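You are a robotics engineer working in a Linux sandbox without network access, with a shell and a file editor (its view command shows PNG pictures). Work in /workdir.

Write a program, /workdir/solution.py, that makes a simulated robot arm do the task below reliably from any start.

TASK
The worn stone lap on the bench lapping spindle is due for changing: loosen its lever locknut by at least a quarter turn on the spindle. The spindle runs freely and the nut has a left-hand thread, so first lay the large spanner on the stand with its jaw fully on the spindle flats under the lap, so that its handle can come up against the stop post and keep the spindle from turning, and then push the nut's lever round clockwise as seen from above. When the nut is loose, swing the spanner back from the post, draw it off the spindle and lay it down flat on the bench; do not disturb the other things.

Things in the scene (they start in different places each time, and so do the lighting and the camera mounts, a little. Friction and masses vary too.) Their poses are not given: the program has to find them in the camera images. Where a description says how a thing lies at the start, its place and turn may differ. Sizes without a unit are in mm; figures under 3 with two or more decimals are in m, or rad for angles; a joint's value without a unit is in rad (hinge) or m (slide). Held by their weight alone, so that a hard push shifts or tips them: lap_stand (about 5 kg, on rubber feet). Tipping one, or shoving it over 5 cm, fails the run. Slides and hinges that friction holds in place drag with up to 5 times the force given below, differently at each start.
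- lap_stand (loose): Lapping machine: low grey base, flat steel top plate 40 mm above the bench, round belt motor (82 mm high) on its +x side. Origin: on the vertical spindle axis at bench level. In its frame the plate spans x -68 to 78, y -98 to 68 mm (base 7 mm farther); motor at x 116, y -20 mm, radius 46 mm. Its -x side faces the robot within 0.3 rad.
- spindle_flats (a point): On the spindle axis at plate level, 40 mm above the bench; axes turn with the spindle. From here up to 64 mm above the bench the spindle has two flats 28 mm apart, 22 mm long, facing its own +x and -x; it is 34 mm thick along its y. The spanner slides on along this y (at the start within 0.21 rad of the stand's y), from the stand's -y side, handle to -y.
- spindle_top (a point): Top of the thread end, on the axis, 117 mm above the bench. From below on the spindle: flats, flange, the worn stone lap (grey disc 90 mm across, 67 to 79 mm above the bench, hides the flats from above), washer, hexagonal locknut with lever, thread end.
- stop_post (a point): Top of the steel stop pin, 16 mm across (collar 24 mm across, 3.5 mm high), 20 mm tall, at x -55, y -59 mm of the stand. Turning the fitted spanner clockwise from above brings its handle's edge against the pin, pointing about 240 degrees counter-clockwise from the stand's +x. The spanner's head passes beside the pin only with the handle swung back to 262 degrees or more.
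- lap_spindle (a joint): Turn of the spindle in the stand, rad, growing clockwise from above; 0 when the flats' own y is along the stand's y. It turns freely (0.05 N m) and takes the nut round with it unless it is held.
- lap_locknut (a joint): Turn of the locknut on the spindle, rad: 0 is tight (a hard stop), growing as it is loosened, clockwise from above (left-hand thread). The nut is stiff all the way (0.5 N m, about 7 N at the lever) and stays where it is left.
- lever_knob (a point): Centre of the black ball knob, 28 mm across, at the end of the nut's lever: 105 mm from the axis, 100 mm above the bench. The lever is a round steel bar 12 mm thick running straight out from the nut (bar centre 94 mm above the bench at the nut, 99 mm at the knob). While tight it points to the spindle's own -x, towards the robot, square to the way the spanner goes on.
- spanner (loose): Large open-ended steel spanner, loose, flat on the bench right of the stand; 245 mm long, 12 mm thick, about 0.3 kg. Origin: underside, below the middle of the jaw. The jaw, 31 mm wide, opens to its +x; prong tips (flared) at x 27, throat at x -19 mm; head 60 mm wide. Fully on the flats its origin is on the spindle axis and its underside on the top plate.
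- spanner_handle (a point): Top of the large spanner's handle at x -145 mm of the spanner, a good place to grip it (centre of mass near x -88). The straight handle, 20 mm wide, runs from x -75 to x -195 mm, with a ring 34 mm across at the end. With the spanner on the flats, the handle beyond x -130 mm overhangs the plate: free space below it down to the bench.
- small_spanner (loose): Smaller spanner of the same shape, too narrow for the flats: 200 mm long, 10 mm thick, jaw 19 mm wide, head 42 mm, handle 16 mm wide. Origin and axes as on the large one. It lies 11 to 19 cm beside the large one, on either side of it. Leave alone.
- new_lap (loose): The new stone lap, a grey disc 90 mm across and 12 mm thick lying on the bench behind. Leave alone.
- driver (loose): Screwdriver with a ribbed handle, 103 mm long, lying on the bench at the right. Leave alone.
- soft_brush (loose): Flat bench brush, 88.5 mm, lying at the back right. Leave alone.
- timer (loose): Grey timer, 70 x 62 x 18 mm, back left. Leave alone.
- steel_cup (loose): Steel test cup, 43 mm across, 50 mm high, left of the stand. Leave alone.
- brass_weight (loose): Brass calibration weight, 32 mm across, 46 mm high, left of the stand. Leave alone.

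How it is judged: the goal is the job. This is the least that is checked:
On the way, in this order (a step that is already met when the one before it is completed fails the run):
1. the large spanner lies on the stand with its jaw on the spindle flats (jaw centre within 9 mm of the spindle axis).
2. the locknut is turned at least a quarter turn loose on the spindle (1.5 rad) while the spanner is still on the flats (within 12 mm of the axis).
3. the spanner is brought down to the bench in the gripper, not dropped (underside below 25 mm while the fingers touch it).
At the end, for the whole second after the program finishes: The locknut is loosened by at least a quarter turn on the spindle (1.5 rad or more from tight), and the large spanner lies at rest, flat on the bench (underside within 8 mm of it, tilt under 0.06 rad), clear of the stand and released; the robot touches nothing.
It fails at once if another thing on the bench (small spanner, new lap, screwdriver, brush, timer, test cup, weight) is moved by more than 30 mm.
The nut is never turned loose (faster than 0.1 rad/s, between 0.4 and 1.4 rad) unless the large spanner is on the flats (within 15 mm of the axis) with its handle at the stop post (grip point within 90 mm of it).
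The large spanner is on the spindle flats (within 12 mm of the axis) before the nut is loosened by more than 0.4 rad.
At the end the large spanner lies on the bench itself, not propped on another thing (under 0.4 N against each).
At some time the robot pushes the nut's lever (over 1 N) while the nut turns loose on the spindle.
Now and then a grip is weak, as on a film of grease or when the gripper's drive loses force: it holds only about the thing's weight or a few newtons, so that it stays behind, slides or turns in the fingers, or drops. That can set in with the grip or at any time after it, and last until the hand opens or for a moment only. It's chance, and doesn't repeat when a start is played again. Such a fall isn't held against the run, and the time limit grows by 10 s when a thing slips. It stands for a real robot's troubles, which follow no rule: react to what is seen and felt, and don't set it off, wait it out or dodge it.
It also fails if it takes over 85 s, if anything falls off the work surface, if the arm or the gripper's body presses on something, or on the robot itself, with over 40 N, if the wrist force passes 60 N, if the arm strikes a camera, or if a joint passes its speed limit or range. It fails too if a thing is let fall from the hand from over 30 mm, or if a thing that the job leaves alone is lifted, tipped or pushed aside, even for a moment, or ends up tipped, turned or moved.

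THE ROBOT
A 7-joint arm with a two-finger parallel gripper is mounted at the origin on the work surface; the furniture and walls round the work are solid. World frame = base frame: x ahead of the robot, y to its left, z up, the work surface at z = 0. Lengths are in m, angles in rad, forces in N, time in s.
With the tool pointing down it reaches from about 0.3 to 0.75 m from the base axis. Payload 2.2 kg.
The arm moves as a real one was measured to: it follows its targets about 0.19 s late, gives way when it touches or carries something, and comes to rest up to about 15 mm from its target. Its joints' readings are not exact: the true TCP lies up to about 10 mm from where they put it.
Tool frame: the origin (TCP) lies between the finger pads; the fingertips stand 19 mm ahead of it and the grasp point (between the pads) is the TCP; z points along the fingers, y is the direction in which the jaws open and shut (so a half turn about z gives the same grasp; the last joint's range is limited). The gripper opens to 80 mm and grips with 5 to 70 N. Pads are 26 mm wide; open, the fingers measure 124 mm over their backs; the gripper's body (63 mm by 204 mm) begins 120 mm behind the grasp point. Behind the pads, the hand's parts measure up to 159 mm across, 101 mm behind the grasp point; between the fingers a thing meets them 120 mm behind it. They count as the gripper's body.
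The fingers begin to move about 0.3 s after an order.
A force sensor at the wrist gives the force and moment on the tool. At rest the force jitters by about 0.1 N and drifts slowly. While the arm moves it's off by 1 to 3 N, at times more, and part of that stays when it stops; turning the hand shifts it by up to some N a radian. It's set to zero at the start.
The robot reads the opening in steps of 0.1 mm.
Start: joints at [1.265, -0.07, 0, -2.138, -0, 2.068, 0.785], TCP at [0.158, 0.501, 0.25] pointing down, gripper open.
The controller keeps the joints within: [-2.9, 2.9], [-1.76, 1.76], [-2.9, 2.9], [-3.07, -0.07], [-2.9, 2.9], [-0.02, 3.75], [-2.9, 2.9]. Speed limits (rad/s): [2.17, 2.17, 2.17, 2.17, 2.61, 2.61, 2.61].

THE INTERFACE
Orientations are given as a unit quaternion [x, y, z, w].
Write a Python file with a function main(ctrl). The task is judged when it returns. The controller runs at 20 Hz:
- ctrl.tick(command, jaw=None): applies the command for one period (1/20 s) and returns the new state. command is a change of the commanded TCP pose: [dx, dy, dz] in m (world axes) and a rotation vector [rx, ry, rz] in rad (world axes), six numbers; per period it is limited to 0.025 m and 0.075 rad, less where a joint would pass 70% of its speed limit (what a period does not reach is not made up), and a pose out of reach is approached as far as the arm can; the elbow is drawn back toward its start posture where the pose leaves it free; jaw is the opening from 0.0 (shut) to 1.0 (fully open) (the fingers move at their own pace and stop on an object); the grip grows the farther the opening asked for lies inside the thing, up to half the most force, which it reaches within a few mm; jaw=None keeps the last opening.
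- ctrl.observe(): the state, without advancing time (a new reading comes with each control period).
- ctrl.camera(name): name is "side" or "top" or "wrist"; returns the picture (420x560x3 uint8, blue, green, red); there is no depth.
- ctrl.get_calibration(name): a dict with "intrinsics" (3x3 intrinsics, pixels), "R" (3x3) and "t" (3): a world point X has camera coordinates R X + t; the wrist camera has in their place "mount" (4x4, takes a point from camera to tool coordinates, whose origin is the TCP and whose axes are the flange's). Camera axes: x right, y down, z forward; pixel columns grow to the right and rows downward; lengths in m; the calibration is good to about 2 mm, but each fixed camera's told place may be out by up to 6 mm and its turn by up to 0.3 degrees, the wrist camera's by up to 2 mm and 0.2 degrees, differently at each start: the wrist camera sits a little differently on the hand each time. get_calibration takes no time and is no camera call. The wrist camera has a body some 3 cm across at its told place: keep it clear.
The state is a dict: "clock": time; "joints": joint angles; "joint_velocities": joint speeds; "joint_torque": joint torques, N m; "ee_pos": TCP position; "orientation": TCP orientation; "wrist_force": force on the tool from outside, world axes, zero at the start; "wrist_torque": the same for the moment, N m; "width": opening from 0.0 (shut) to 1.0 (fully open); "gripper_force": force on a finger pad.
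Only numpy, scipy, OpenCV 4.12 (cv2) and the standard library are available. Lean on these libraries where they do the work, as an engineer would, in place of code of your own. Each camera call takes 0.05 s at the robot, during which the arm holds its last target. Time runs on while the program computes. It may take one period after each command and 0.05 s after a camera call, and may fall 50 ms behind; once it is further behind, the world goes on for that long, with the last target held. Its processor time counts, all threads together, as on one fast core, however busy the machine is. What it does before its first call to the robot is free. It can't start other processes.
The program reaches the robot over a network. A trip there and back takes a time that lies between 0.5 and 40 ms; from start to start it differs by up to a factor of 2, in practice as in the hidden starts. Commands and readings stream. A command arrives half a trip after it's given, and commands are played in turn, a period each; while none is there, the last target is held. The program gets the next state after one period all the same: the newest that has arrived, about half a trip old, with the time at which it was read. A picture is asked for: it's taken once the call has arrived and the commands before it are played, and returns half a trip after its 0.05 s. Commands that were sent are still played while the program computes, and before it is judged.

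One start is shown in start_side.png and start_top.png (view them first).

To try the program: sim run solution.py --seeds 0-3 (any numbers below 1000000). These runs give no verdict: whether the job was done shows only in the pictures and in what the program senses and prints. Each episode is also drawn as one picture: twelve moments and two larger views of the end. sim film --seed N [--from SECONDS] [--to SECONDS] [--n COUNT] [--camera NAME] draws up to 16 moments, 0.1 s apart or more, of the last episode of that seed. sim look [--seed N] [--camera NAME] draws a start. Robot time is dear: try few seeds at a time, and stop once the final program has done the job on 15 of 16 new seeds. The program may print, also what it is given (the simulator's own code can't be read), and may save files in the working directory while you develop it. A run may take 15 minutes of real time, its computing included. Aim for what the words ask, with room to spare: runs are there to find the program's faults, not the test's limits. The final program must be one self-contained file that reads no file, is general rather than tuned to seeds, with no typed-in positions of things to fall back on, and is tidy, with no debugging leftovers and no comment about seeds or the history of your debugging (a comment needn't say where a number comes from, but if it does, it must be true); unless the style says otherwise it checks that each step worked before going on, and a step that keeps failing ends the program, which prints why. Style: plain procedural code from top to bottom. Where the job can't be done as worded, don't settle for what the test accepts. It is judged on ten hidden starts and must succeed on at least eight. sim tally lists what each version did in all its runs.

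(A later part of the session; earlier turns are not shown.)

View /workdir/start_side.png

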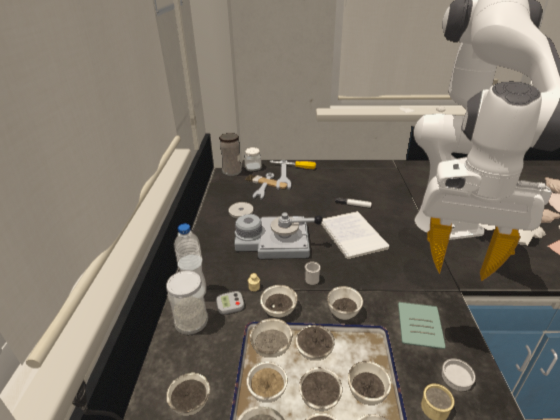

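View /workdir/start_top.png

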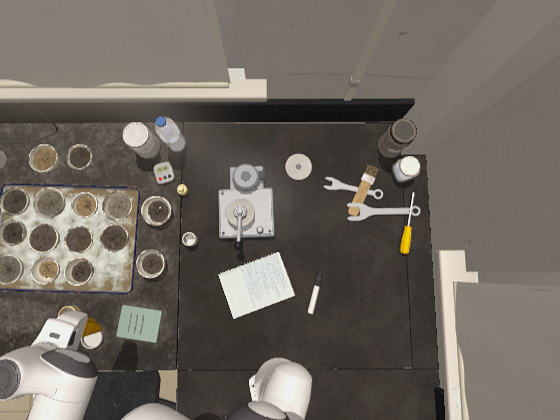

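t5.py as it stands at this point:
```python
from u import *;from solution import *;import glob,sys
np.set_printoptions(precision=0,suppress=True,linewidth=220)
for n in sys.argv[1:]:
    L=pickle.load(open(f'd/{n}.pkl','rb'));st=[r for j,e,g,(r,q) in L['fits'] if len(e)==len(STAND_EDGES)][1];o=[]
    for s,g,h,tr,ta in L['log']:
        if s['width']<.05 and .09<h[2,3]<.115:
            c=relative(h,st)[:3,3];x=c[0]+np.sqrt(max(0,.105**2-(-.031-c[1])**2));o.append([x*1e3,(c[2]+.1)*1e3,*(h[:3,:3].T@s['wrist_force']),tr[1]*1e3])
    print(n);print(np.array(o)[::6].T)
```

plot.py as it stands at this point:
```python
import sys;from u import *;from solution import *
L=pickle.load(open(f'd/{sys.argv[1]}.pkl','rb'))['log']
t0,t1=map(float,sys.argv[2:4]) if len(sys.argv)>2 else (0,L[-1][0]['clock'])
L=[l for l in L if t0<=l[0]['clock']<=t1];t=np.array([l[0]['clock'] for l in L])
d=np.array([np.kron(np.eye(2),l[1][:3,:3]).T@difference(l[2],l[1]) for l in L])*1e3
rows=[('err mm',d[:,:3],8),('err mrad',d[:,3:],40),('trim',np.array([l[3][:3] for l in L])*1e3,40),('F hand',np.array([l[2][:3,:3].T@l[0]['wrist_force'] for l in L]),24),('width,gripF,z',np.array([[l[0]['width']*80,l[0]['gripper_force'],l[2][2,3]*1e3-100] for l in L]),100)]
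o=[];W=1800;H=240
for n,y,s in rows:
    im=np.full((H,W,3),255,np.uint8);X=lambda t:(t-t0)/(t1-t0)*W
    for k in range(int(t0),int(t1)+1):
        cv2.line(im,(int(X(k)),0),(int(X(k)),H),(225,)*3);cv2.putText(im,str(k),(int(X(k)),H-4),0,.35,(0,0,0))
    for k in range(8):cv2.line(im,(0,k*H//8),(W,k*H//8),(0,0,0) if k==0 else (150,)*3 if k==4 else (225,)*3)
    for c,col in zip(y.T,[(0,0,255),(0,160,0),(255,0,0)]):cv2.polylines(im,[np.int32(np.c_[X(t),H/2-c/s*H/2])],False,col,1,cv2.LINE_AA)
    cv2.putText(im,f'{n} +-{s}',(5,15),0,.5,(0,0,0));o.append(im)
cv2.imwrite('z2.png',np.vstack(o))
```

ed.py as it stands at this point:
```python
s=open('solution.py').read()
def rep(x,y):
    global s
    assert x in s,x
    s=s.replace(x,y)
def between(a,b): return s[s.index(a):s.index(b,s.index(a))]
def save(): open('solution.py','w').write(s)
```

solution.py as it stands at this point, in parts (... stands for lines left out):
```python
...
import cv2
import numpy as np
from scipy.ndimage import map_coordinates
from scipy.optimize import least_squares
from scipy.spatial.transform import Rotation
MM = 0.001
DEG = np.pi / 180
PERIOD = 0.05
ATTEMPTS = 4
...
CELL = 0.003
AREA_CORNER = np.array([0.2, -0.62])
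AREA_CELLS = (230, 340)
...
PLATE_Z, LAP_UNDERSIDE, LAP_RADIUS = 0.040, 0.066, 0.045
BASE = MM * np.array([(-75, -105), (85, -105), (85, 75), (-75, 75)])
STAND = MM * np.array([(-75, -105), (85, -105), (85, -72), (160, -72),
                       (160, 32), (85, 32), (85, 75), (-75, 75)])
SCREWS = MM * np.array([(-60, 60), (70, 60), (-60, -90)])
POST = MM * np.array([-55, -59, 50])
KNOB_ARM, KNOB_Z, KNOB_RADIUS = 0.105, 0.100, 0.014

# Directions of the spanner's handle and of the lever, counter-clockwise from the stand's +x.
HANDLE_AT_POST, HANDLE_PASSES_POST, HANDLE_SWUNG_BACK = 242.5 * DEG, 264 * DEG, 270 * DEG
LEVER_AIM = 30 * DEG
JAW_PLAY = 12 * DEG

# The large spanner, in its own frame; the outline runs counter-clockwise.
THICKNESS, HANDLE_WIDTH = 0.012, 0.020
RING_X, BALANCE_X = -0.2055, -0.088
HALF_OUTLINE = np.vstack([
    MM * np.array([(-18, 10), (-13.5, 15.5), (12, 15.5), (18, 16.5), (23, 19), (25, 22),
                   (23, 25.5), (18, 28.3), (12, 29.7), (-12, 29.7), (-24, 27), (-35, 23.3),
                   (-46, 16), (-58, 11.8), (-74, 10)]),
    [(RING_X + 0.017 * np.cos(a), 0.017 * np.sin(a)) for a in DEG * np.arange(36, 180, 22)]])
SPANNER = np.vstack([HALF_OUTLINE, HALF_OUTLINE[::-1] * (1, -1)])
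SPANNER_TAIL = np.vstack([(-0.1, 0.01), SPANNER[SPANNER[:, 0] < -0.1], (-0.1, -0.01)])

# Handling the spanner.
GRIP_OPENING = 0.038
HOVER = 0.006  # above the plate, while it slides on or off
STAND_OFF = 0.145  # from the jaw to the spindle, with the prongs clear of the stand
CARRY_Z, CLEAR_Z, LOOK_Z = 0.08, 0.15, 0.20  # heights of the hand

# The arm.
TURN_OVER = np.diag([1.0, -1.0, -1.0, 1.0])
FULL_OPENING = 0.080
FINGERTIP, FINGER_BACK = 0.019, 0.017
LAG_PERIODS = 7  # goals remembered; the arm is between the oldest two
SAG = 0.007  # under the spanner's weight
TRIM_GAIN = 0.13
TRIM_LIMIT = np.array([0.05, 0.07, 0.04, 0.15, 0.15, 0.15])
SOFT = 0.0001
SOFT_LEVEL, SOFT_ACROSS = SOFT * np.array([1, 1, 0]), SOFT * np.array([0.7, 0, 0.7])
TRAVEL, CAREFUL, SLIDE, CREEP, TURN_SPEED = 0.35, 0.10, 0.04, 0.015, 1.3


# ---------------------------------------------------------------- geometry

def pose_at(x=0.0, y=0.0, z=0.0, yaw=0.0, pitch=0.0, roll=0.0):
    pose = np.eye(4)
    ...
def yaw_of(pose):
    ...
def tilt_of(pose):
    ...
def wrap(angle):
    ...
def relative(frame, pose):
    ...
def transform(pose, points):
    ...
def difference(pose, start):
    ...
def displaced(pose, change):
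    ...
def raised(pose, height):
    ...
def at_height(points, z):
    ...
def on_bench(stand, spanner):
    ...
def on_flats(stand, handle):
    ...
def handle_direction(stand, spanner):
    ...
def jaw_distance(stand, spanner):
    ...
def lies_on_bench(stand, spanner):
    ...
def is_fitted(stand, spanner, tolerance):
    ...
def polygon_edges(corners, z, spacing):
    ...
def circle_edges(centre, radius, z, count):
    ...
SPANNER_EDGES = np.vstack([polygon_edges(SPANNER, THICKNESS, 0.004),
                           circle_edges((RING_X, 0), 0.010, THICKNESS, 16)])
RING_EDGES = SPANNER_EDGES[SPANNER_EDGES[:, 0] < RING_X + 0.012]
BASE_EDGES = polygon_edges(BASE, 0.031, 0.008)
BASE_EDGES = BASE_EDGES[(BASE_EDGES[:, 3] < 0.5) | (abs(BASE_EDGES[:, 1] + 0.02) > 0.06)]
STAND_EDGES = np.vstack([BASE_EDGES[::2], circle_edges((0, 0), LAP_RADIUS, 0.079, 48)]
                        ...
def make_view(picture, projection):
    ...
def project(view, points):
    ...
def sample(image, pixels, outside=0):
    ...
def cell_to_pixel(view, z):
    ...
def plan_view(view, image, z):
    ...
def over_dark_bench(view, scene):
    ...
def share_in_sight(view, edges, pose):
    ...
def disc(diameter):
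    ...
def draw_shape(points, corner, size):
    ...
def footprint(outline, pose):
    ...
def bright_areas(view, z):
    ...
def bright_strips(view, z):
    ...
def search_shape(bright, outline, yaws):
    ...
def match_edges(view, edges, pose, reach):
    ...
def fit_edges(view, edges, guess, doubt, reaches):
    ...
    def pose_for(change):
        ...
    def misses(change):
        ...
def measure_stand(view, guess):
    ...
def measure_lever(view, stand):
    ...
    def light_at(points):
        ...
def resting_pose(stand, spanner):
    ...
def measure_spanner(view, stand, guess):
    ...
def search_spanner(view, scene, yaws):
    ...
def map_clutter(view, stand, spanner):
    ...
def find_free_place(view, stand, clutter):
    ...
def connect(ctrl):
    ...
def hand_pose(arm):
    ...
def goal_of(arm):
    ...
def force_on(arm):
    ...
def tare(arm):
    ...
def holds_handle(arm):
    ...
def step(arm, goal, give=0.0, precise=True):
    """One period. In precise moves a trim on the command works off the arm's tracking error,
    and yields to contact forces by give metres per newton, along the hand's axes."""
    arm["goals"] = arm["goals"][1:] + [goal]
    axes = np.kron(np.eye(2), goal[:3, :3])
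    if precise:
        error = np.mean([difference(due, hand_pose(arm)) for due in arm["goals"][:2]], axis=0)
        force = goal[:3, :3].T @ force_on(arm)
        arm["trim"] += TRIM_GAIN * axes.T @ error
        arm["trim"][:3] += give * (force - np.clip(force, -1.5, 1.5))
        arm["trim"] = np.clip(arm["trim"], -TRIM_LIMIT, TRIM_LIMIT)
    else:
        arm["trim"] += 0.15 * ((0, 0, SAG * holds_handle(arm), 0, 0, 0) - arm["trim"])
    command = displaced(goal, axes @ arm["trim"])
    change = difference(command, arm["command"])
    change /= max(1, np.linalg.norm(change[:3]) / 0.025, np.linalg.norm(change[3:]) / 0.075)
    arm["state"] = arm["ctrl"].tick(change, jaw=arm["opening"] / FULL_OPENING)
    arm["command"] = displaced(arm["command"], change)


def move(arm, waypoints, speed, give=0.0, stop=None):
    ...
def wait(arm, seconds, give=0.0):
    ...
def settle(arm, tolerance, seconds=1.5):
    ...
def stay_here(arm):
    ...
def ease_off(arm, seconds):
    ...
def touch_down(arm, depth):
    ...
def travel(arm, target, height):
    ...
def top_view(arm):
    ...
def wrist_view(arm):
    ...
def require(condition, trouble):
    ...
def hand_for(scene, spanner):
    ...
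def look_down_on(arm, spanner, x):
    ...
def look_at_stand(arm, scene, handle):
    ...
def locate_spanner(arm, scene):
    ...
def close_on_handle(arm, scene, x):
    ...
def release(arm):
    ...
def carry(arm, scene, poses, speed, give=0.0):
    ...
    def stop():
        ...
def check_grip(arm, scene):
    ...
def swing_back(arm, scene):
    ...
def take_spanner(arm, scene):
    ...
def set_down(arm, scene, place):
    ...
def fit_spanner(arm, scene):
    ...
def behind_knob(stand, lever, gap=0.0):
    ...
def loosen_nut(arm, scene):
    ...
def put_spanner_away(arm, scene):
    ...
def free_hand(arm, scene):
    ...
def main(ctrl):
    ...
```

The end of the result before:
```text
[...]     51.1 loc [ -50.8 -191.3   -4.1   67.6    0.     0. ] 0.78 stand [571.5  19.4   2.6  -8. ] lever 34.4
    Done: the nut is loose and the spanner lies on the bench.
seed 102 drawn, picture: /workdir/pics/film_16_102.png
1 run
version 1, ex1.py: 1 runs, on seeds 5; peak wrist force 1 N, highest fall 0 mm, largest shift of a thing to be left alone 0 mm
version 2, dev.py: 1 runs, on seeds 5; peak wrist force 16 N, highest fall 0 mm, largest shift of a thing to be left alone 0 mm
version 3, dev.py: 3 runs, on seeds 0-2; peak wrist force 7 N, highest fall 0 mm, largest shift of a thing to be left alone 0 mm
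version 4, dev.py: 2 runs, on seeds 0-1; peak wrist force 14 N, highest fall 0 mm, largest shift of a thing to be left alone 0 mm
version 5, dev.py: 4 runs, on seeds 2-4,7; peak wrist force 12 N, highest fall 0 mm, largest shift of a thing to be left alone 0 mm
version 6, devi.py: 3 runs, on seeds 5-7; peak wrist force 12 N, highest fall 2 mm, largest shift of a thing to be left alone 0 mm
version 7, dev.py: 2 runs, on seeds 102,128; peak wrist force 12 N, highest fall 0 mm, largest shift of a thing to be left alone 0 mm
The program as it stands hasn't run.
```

```bash
cd /workdir; python3 t5.py b70d 1cc7; python3 plot.py b70d; awk 'length>100' solution.py; sed -n '/steps of the job/,$p' solution.py
```

View /workdir/z2.png

```text
b70d
[[ -5.  -7.  -3.   2.   3.   3.   3.   2.   0.  -0.  -0.   0.  -0.  -0.   0.   1.   1.   1.   1.   2.   3.   3.   3.   3.   0.  -0.  -3.]
 [-13.   5.   5.   2.   2.   2.   2.   3.   3.   4.   4.   4.   3.   2.   2.   1.   1.   1.   2.   1.   1.   1.   1.   1.   1.   2.  -7.]
 [ -0.  -0.  -0.  -0.  -0.  -0.   0.  -0.  -0.  -1.  -2.  -2.  -2.  -2.  -1.  -0.  -0.  -1.  -2.  -2.  -3.  -4.  -3.  -1.   0.   0.   0.]
 [  0.   1.   0.   0.   0.   1.   2.   2.   2.   5.   9.   9.   9.  10.   9.  10.  10.  11.  10.  10.  10.   9.   7.   2.   0.   0.   1.]
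 [ -0.  -0.  -0.  -0.   0.  -0.   0.  -0.  -0.   1.   2.   3.   3.   3.   3.   2.   3.   3.   3.   3.   3.   4.   3.   1.   0.  -0.  -1.]
 [ -3.  -4.  -5.  -5.  -4.  -4.  -6.  -7.  -8.  -7. -10. -18. -24. -25. -25. -24. -23. -23. -22. -22. -22. -23. -10.  -2.  -2.  -0.  -0.]]
1cc7
[[ -8.  -9.  -5.   1.   2.   3.   3.   2.   1.   1.   0.   1.   1.   1.   0.   1.   2.   3.   4.   4.   3.  -2.  -7. -10. -10. -10.]
 [-11.   4.   4.   2.   3.   3.   3.   3.   2.   2.   3.   4.   3.   2.   2.   1.   1.   1.  -0.  -0.   0.   1.   1.   1.   1.   2.]
 [  2.   2.   2.   2.   2.   2.   3.   2.   1.   1.   1.   1.  -0.  -1.  -1.  -2.  -3.  -3.  -5.  -6.  -6.  -5.  -2.  -1.   0.   1.]
 [  2.   2.   2.   2.   2.   2.   5.   5.   5.   4.   7.  11.  11.  11.  10.  10.  10.   9.   9.   8.   8.   7.   3.   2.  -1.  -1.]
 [  0.  -0.  -0.   0.   0.   0.   2.  -0.  -0.   0.   2.   3.   3.   4.   3.   4.   4.   4.   4.   5.   5.   5.   2.   2.  -0.  -1.]
 [  3.   2.   0.  -0.  -0.  -1.  -2.  -6.  -8.  -9. -10. -14. -23. -27. -26. -24. -22. -21. -21. -21. -20. -21. -12.  -9.  -7.  -3.]]
    best = np.argmax(np.minimum(contrast, 0.8) + 4 * np.clip(outside - inside, -0.2, 0.2).mean(axis=1))
# ---------------------------------------------------------------- steps of the job
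# A step that goes wrong raises RuntimeError. The scene holds what is known: the poses of the
# stand and the spanner, the lever's direction, the "grip" (the spanner's pose in the hand) and
# the free "place" on the bench.

def require(condition, trouble):
    if not condition:
        raise RuntimeError(trouble)


def hand_for(scene, spanner):
    return spanner @ np.linalg.inv(scene["grip"])


def look_down_on(arm, spanner, x):
    """Wrist picture from above the given point of a spanner pose, between open fingers."""
    if goal_of(arm)[2, 3] < CARRY_Z + 0.02:
        move(arm, [raised(goal_of(arm), 0.035)], 2 * CAREFUL)
    arm["opening"] = FULL_OPENING
    travel(arm, pose_at(*(spanner @ pose_at(x))[:2, 3], LOOK_Z, yaw_of(spanner)), CLEAR_Z)
    settle(arm, 0.01)
    return wrist_view(arm)


def look_at_stand(arm, scene, handle):
    view = look_down_on(arm, on_flats(scene["stand"], handle), -0.035)
    stand, agree = measure_stand(view, scene["stand"])
    if agree < 0.6:
        yaws = yaw_of(scene["stand"]) + np.arange(-0.4, 0.41, 0.05)
        guess, _ = search_shape(bright_areas(view, PLATE_Z), STAND, yaws)
        stand, agree = measure_stand(view, guess)
    require(agree >= 0.6, "the wrist camera can't make out the stand")
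    lever = measure_lever(view, stand)
    require(lever is not None, "the wrist camera can't make out the lever")
    scene.update(stand=stand, lever=lever)
    return view


def locate_spanner(arm, scene):
    """Measure the spanner where it was last known to be, else search around, else everywhere."""
    guess = scene["spanner"]
    if jaw_distance(scene["stand"], guess) < 0.02:
        view = look_at_stand(arm, scene, handle_direction(scene["stand"], guess))
    else:
        view = look_down_on(arm, guess, BALANCE_X)
    stand = scene["stand"]
    view = over_dark_bench(view, scene)
    spanner = measure_spanner(view, stand, guess)
    if spanner is None:
        guess = search_spanner(view, scene, yaw_of(guess) + DEG * np.arange(-60, 61, 3))
        spanner = measure_spanner(view, stand, guess)
    if spanner is None:
        travel(arm, pose_at(0.35, 0.3, LOOK_Z, np.pi / 2), LOOK_Z)  # out of the top camera's way
        guess = search_spanner(top_view(arm), scene, DEG * np.arange(-30, 181, 3))
        view = over_dark_bench(look_down_on(arm, guess, -0.12), scene)
        guess = search_spanner(view, scene, yaw_of(guess) + DEG * np.arange(-12, 13, 3))
        spanner = measure_spanner(view, stand, guess)
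    if not (spanner is None or lies_on_bench(stand, spanner) or is_fitted(stand, spanner, 0.006)):
        # Seen from above its ring, a tipped spanner's place hardly depends on its slope.
        view = over_dark_bench(look_down_on(arm, spanner, RING_X), scene)
        spanner = measure_spanner(view, stand, spanner)
    require(spanner is not None, "the cameras can't make out the spanner")
    scene["spanner"] = spanner


def close_on_handle(arm, scene, x):
    """Grip the handle at x with the fingertips at the level of its underside."""
    stand, spanner = scene["stand"], scene["spanner"]
    arm["opening"] = GRIP_OPENING
    if relative(spanner, goal_of(arm))[2, 3] > 0.08:
        move(arm, [spanner @ pose_at(x, z=FINGERTIP + 0.035)], TRAVEL)
        settle(arm, 0.008)
        view = over_dark_bench(wrist_view(arm), scene)
        doubt = (0.002, 0.002, 0.002 if lies_on_bench(stand, spanner) else 0.0, 0.01)
        closer, agree = fit_edges(view, SPANNER_EDGES, spanner, doubt, (10, 5, 3))
        if agree > 0.65 and share_in_sight(view, SPANNER_EDGES, spanner) > 0.25:
            spanner = scene["spanner"] = closer
    tare(arm)
    clear = move(arm, [spanner @ pose_at(x, z=FINGERTIP + 0.005)], 0.06, SOFT,
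                 stop=lambda: np.linalg.norm(force_on(arm)) > 12)
    require(clear, "the fingers met something on the way to the handle")
    settle(arm, 0.003, 0.8)
    if tilt_of(spanner) > 0.05:
        touch_down(arm, 0.005)
    elif x >= BALANCE_X:  # the bench or the plate is under the fingertips
        touch_down(arm, 0.022)
    arm["opening"] = 0.0
    ease_off(arm, 0.75)
    scene["grip"] = relative(hand_pose(arm), spanner)
    if not holds_handle(arm):
        release(arm)
        raise RuntimeError("the fingers did not close on the handle")


def release(arm):
    arm["opening"] = GRIP_OPENING
    ease_off(arm, 0.6)


def carry(arm, scene, poses, speed, give=0.0):
    """Take the held spanner through the poses; False if it came up against something."""
    def stop():
        return not holds_handle(arm) or np.linalg.norm(force_on(arm)) > 16

    arrived = move(arm, [hand_for(scene, pose) for pose in poses], speed, give, stop)
    scene["spanner"] = hand_pose(arm) @ scene["grip"]
    require(holds_handle(arm), "the spanner slipped out of the fingers")
    return arrived


def check_grip(arm, scene):
    """Measure how the spanner really sits in the hand."""
    settle(arm, 0.006)
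    view = wrist_view(arm)
    spanner, agree = fit_edges(view, SPANNER_EDGES, hand_pose(arm) @ scene["grip"],
                               (0.005, 0.003, 0.002, 0.03, 0.03), (20, 8, 3))
    seen = relative(hand_pose(arm), spanner)
    require(holds_handle(arm), "the spanner slipped out of the fingers")
    slide = abs(seen[2, 3] - scene["grip"][2, 3])
    require(agree > 0.5 and tilt_of(seen) < 0.08 and slide < 0.007,
            "the spanner shifted in the fingers")
    scene.update(spanner=spanner, grip=seen)


def swing_back(arm, scene):
    """Turn the fitted spanner away from the post, holding it outside the post's reach."""
    stand = scene["stand"]
    close_on_handle(arm, scene, -0.125)
    start = relative(stand, scene["spanner"])
    turns = np.linspace(0, HANDLE_SWUNG_BACK - handle_direction(stand, scene["spanner"]), 6)
    poses = [stand @ pose_at(z=MM, yaw=turn) @ start for turn in turns[1:]]
    require(carry(arm, scene, poses, 0.07, SOFT), "the spanner won't swing back")
    wait(arm, 0.3, SOFT)
    scene["spanner"] = poses[-1]
    release(arm)
    spanner = measure_spanner(over_dark_bench(wrist_view(arm), scene), stand, poses[-1])
    require(spanner is not None and is_fitted(stand, spanner, 0.01)
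            and handle_direction(stand, spanner) > HANDLE_PASSES_POST,
            "the spanner did not swing back cleanly")
    scene["spanner"] = spanner


def take_spanner(arm, scene):
    """Pick the spanner up from the bench or draw it off the stand."""
    stand = scene["stand"]
    if (jaw_distance(stand, scene["spanner"]) < 0.035
            and handle_direction(stand, scene["spanner"]) < HANDLE_PASSES_POST - 3 * DEG):
        swing_back(arm, scene)
    post = transform(relative(scene["spanner"], stand), POST)
    beside_post = abs(post[0] - BALANCE_X) < 0.03 and abs(post[1]) < 0.04
    close_on_handle(arm, scene, post[0] - 0.035 if beside_post else BALANCE_X)
    spanner = scene["spanner"]
    level = pose_at(*spanner[:2, 3], stand[2, 3] + PLATE_Z + HOVER, yaw_of(spanner))
    if lies_on_bench(stand, spanner):
        free = carry(arm, scene, [level], CAREFUL)
    else:
        way_out = max(0, STAND_OFF - jaw_distance(stand, spanner))
        free = (carry(arm, scene, [level], CREEP)
                and carry(arm, scene, [level @ pose_at(-way_out / 4)], SLIDE, SOFT_LEVEL)
                and carry(arm, scene, [level @ pose_at(-way_out)], CAREFUL, SOFT_LEVEL))
    require(free, "the spanner is caught on something")
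    check_grip(arm, scene)


def set_down(arm, scene, place):
    """Lower the held spanner onto the bench at place and let go."""
    move(arm, [hand_for(scene, raised(place, 0.01))], CAREFUL, stop=lambda: force_on(arm)[2] > 8)
    wait(arm, 0.25, SOFT)
    supported = touch_down(arm, 0.035)
    scene["spanner"] = place
    require(supported, "no support was felt under the spanner")
    release(arm)


def fit_spanner(arm, scene):
    """Lay the spanner on the plate with its jaw fully on the flats."""
    if scene["lever"] is None:
        look_at_stand(arm, scene, HANDLE_SWUNG_BACK)
    locate_spanner(arm, scene)
    if is_fitted(scene["stand"], scene["spanner"], 0.006):
        return
    seat = on_flats(scene["stand"], max(scene["lever"] + np.pi / 2, HANDLE_PASSES_POST))
    take_spanner(arm, scene)

    start = seat @ pose_at(-STAND_OFF, z=HOVER + 0.006)
    path = [raised(scene["spanner"], 0.015), raised(start, 0.01), start]
    require(carry(arm, scene, path, TRAVEL), "the spanner met something on its way")
    check_grip(arm, scene)

    # Slide on until the throat touches the spindle, then lower the spanner onto the plate.
    scene["lever"] = None  # the jaw may turn the spindle
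    arm["tare"][:2] = arm["state"]["wrist_force"][:2]
    if (carry(arm, scene, [seat @ pose_at(-0.075, z=HOVER)], CAREFUL, SOFT_LEVEL)
            and carry(arm, scene, [seat @ pose_at(0.004, z=HOVER)], SLIDE, SOFT_LEVEL)):
        wait(arm, 0.5, SOFT_LEVEL)
    scene["spanner"] = hand_pose(arm) @ scene["grip"]
    require(relative(seat, scene["spanner"])[0, 3] > -0.005, "the jaw did not slide onto the flats")
    stay_here(arm)
    require(touch_down(arm, 0.025), "no support was felt under the spanner")
    release(arm)

    scene["spanner"] = seat
    locate_spanner(arm, scene)
    require(is_fitted(scene["stand"], scene["spanner"], 0.006), "the jaw is not fully on the flats")


def behind_knob(stand, lever, gap=0.0):
    """Hand pose with the back of the shut fingers to the knob, within the last joint's range."""
    knob = stand @ pose_at(yaw=lever) @ pose_at(KNOB_ARM, z=KNOB_Z - 0.003)
    held_back = min(0, np.pi - lever - yaw_of(stand))
    return knob @ pose_at(yaw=held_back) @ pose_at(y=KNOB_RADIUS + FINGER_BACK + gap)


def loosen_nut(arm, scene):
    """Push the knob clockwise: the spanner comes up against the post, then the nut turns."""
    stand, lever = scene["stand"], scene["lever"]
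    require(is_fitted(stand, scene["spanner"], 0.009), "the spanner has come off the flats")
    arm["opening"] = 0.0
    travel(arm, raised(behind_knob(stand, lever, 0.014), 0.05), CLEAR_Z)
    move(arm, [behind_knob(stand, lever, 0.014)], CAREFUL)
    settle(arm, 0.005)
    tare(arm)
    aim = min(LEVER_AIM, lever - 6 * DEG)
    arc = [behind_knob(stand, angle) for angle in np.linspace(lever, aim, 20)]
    move(arm, arc, 0.07, SOFT_ACROSS, stop=lambda: np.linalg.norm(force_on(arm)) > 45)
    wait(arm, 0.2, SOFT_ACROSS)
    pushing = force_on(arm)
    ease_off(arm, 0.4)
    move(arm, [goal_of(arm) @ pose_at(y=0.015)], CAREFUL, 3 * SOFT)
    wait(arm, 0.25, SOFT)
    resistance = (pushing - force_on(arm)) @ goal_of(arm)[:3, 1]

    scene["spanner"] = on_flats(stand, HANDLE_AT_POST)
    locate_spanner(arm, scene)
    tight = handle_direction(scene["stand"], scene["spanner"]) - np.pi / 2 - JAW_PLAY
    turn = tight - scene["lever"]
    require(turn > np.pi / 2 + 0.08, f"the nut has turned only {turn:.2f} rad")
    require(resistance > 3, "the spanner did not hold the spindle")
    print(f"The nut is loose by about {turn:.2f} rad; it took {resistance:.0f} N at the knob.")


def put_spanner_away(arm, scene):
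    """Take the spanner off the spindle and lay it flat on a free part of the bench."""
    take_spanner(arm, scene)
    place = on_bench(scene["stand"], scene["place"])
    path = [raised(scene["spanner"], 0.01), raised(place, PLATE_Z + 0.01), raised(place, 0.03)]
    require(carry(arm, scene, path, TRAVEL), "the spanner met something on its way")
    set_down(arm, scene, place)
    locate_spanner(arm, scene)
    miss = relative(place, scene["spanner"])
    require(np.linalg.norm(miss[:2, 3]) < 0.02 and abs(miss[2, 3]) < 0.008 and tilt_of(miss) < 0.05,
            "the spanner does not lie flat in its place")


def free_hand(arm, scene):
    """After a failed step, bring what is still held down onto a support and let go."""
    wait(arm, 0.3, 3 * SOFT)
    if not holds_handle(arm):
        return
    ease_off(arm, 0.1)
    stand, spanner = scene["stand"], hand_pose(arm) @ scene["grip"]
    if jaw_distance(stand, spanner) < 0.008:
        touch_down(arm, 0.025)
        release(arm)
        return
    way_out = max(0, STAND_OFF + 0.015 - jaw_distance(stand, spanner))
    carry(arm, scene, [spanner @ pose_at(-way_out)], CAREFUL, SOFT_LEVEL)
    set_down(arm, scene, on_bench(stand, goal_of(arm) @ scene["grip"]))


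def main(ctrl):
    arm = connect(ctrl)
    view = top_view(arm)
    stand, stand_score = search_shape(bright_areas(view, PLATE_Z), STAND,
                                      np.arange(-0.5, 0.51, 0.05))
    spanner, spanner_score = search_shape(bright_areas(view, THICKNESS), SPANNER,
                                          DEG * np.arange(0, 360, 3))
    if min(stand_score, spanner_score) < 0.45:
        print("Stopped: the top camera does not show the stand and the large spanner.")
        return
    clutter = map_clutter(view, stand, spanner)
    scene = {"stand": stand, "lever": None, "spanner": spanner, "grip": None,
             "clutter": clutter, "place": find_free_place(view, stand, clutter)}

    for job in (fit_spanner, loosen_nut, put_spanner_away):
        for attempt in range(ATTEMPTS):
            try:
                if attempt > 0:
                    free_hand(arm, scene)
                    if job is not fit_spanner:
                        locate_spanner(arm, scene)
                job(arm, scene)
                break
            except RuntimeError as trouble:
                print(f"{job.__name__}, {arm['state']['clock']:.1f} s: {trouble}.")
        else:
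            print(f"Stopped: {job.__name__} failed {ATTEMPTS} times.")
            return
    print("Done: the nut is loose and the spanner lies on the bench.")
```

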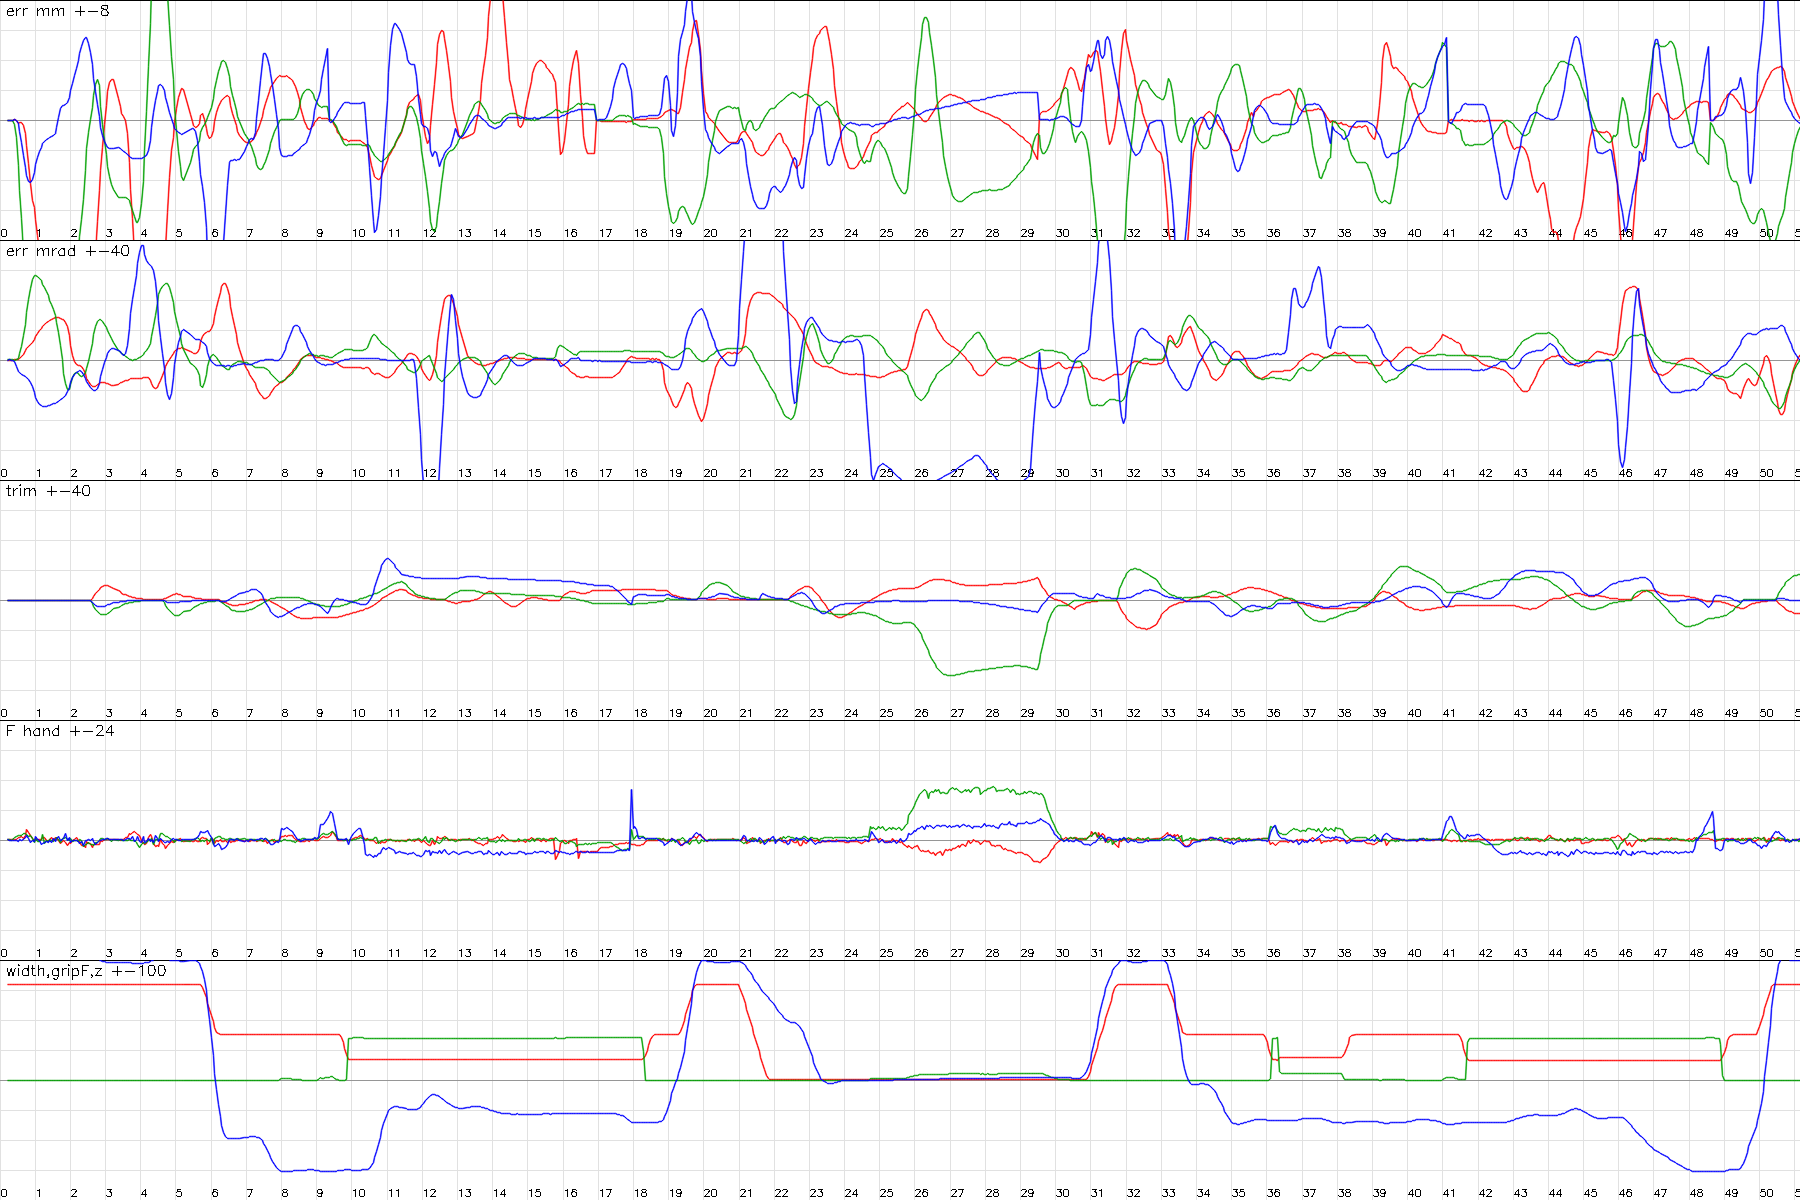

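```bash
cd /workdir; python3 - <<'E'
from ed import *
rep('''    best = np.argmax(np.minimum(contrast, 0.8) + 4 * np.clip(outside - inside, -0.2, 0.2).mean(axis=1))
''','''    roundness = np.clip(outside - inside, -0.2, 0.2).mean(axis=1)
    best = np.argmax(np.minimum(contrast, 0.8) + 4 * roundness)
''')
rep("CARRY_Z, CLEAR_Z, LOOK_Z = 0.08, 0.15, 0.20  # heights of the hand","CLEAR_Z, LOOK_Z = 0.15, 0.20  # heights of the hand for crossing the stand and for looking")
rep("< CARRY_Z + 0.02:","< 0.09:  # too low to open the fingers wide")
rep("SOFT = 0.0001\n","SOFT = 0.0001  # give to contact forces, m per N and period\n")
rep("TRAVEL, CAREFUL, SLIDE, CREEP, TURN_SPEED = 0.35, 0.10, 0.04, 0.015, 1.3","TRAVEL, CAREFUL, SLIDE, CREEP = 0.35, 0.10, 0.04, 0.015  # speeds, m/s\nTURN_SPEED = 1.3")
rep("JAW_PLAY = 12 * DEG","JAW_PLAY = 12 * DEG  # the spindle turns this far in the jaw before it is held")
rep("by give metres per newton, along the hand's axes","by give (one figure, or one for each of the hand's axes)")
rep('''def set_down(arm, scene, place):
    """Lower the held spanner onto the bench at place and let go."""
''','''def set_down(arm, scene):
    """Carry the held spanner to the free place, lower it onto the bench and let go."""
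    place = on_bench(scene["stand"], scene["place"])
    path = [raised(scene["spanner"], 0.01), raised(place, PLATE_Z + 0.01), raised(place, 0.03)]
    require(carry(arm, scene, path, TRAVEL), "the spanner met something on its way")
''')
rep(between('''    take_spanner(arm, scene)
    place =''',"    require(np.linalg.norm(miss"),'''    take_spanner(arm, scene)
    set_down(arm, scene)
    place = scene["spanner"]
    locate_spanner(arm, scene)
    miss = relative(place, scene["spanner"])
''')
rep('''    carry(arm, scene, [spanner @ pose_at(-way_out)], CAREFUL, SOFT_LEVEL)
    set_down(arm, scene, on_bench(stand, goal_of(arm) @ scene["grip"]))''','''    require(carry(arm, scene, [spanner @ pose_at(-way_out)], CAREFUL, SOFT_LEVEL),
            "the spanner is caught on something")
    set_down(arm, scene)''')
rep('''def look_at_stand(arm, scene, handle):
''','''def look_at_stand(arm, scene, handle):
    """Measure the stand and the lever, with the given handle direction in view as well."""
''')
rep('''    spanner = scene["spanner"]
    level''','''    spanner = scene["spanner"]
    level''')
rep('''    if is_fitted(scene["stand"], scene["spanner"], 0.006):
        return
''','''    if is_fitted(scene["stand"], scene["spanner"], 0.006):  # left there by the try before
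        return
''')
save()
E
awk 'length>100' solution.py; python3 -m pyflakes solution.py 2>&1 | head -5
(cat solution.py devtail.py inj.py; cat <<'E'
PLAN={'x':(1,.05)}
_cg2=check_grip;_N=[0]
def check_grip(arm,sc):
    _cg2(arm,sc);_N[0]+=1
    if _N[0]==2: raise RuntimeError('INJECTED bad grip')
E
) > devi.py; sim run devi.py --seeds 114
```

```text
seed 114: ran (78.29 s, 0.47 s of it while the program computed)
  peaks (forces smoothed over 0.04 s; joint_speed as a share of its limit): {'wrist_N': 12.02, 'joint_speed': 0.5}
  printed:
    log a604
    5.6 loc [-105.9 -226.    -1.8  100.4    0.     0. ] 1.0 stand [589.9  51.2   2.9   4.8] lever 177.5
    11.8 grip [ 89.5  -0.1 -21.3] [ 89.6   0.3 -21.1   0.   -0.1   0.1] 0.97 35.0
    13.5 grip [ 89.6   0.3 -21.1] [ 89.5   0.3 -21.4   0.   -0.    0.1] 0.93 35.0
    fit_spanner, 13.6 s: INJECTED bad grip.
    20.0 loc [-118.1 -181.5   -2.7   64.7    0.     0. ] 1.0 stand [589.9  51.2   2.9   4.8] lever 177.5
    25.7 grip [ 88.    0.6 -22.2] [ 88.    0.4 -21.2   0.   -0.3   0.3] 0.96 35.0
    27.5 grip [ 88.    0.4 -21.2] [ 88.1   0.3 -21.    0.   -0.4   0.3] 0.94 35.0
    35.0 loc [-1.3 -0.1 40.  86.9  0.   0. ] 0.8 stand [590.1  51.3   1.9   4.8] lever 176.9
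    47.1 loc [ 0.3 -0.6 40.  62.6  0.   0. ] 1.0 stand [589.8  50.8   2.    4.9] lever 37.2
    The nut is loose by about 1.80 rad; it took 10 N at the knob.
    INJECT 58.9
    put_spanner_away, 59.7 s: the spanner slipped out of the fingers.
    63.3 loc [  -2.1 -102.1   39.9   88.2  -10.5    0. ] 0.72 stand [589.8  50.8   2.    4.9] lever 37.2
    71.4 grip [ 88.9   2.8 -21. ] [ 89.5   0.3 -19.2   0.    1.4   0.3] 0.95 35.0
    76.8 loc [-120.8 -179.4   -2.5   64.9    0.     0. ] 1.0 stand [589.8  50.8   2.    4.9] lever 37.2
    Done: the nut is loose and the spanner lies on the bench.
seed 114 drawn, picture: /workdir/pics/film_17_114.png
1 run
```

```bash
cd /workdir; sed -i 's/wait(arm, 0.2, SOFT_ACROSS)/wait(arm, 0.35, SOFT_ACROSS)/' solution.py; sim run solution.py --seeds 2000-2007 | grep -v printed
```

```text
seed 2000: ran (7.3 s, 0.12 s of it while the program computed)
  peaks (forces smoothed over 0.04 s; joint_speed as a share of its limit): {'wrist_N': 1.5, 'joint_speed': 0.36}
    fit_spanner, 3.0 s: the wrist camera can't make out the lever.
    fit_spanner, 4.0 s: the wrist camera can't make out the lever.
    fit_spanner, 5.0 s: the wrist camera can't make out the lever.
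    fit_spanner, 6.0 s: the wrist camera can't make out the lever.
    Stopped: fit_spanner failed 4 times.
seed 2001: ran (52.82 s, 0.38 s of it while the program computed)
  peaks (forces smoothed over 0.04 s; joint_speed as a share of its limit): {'wrist_N': 11.9, 'joint_speed': 0.48}
    The nut is loose by about 1.94 rad; it took 9 N at the knob.
    Done: the nut is loose and the spanner lies on the bench.
seed 2002: ran (53.11 s, 0.32 s of it while the program computed)
  peaks (forces smoothed over 0.04 s; joint_speed as a share of its limit): {'wrist_N': 11.44, 'joint_speed': 0.46}
    The nut is loose by about 1.72 rad; it took 8 N at the knob.
    Done: the nut is loose and the spanner lies on the bench.
seed 2003: ran (51.13 s, 0.29 s of it while the program computed)
  peaks (forces smoothed over 0.04 s; joint_speed as a share of its limit): {'wrist_N': 10.23, 'joint_speed': 0.52}
    The nut is loose by about 1.93 rad; it took 5 N at the knob.
    Done: the nut is loose and the spanner lies on the bench.
seed 2004: ran (51.89 s, 0.24 s of it while the program computed)
  peaks (forces smoothed over 0.04 s; joint_speed as a share of its limit): {'wrist_N': 8.18, 'joint_speed': 0.5}
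    The nut is loose by about 1.98 rad; it took 6 N at the knob.
    Done: the nut is loose and the spanner lies on the bench.
seed 2005: ran (59.33 s, 0.41 s of it while the program computed)
  peaks (forces smoothed over 0.04 s; joint_speed as a share of its limit): {'wrist_N': 11.52, 'joint_speed': 0.48}
    The nut is loose by about 1.93 rad; it took 9 N at the knob.
    put_spanner_away, 42.2 s: the spanner slipped out of the fingers.
    Done: the nut is loose and the spanner lies on the bench.
seed 2006: ran (51.38 s, 0.29 s of it while the program computed)
  peaks (forces smoothed over 0.04 s; joint_speed as a share of its limit): {'wrist_N': 10.29, 'joint_speed': 0.47}
    The nut is loose by about 1.83 rad; it took 7 N at the knob.
    Done: the nut is loose and the spanner lies on the bench.
seed 2007: ran (51.02 s, 0.24 s of it while the program computed)
  peaks (forces smoothed over 0.04 s; joint_speed as a share of its limit): {'wrist_N': 11.48, 'joint_speed': 0.5}
    The nut is loose by about 1.75 rad; it took 8 N at the knob.
    Done: the nut is loose and the spanner lies on the bench.
seed 2000 drawn, picture: /workdir/pics/film_25_2000.png
seed 2001 drawn, picture: /workdir/pics/film_25_2001.png
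seed 2002 drawn, picture: /workdir/pics/film_25_2002.png
seed 2003 drawn, picture: /workdir/pics/film_25_2003.png
seed 2004 drawn, picture: /workdir/pics/film_25_2004.png
seed 2005 drawn, picture: /workdir/pics/film_25_2005.png
seed 2006 drawn, picture: /workdir/pics/film_25_2006.png
seed 2007 drawn, picture: /workdir/pics/film_25_2007.png
8 run
```

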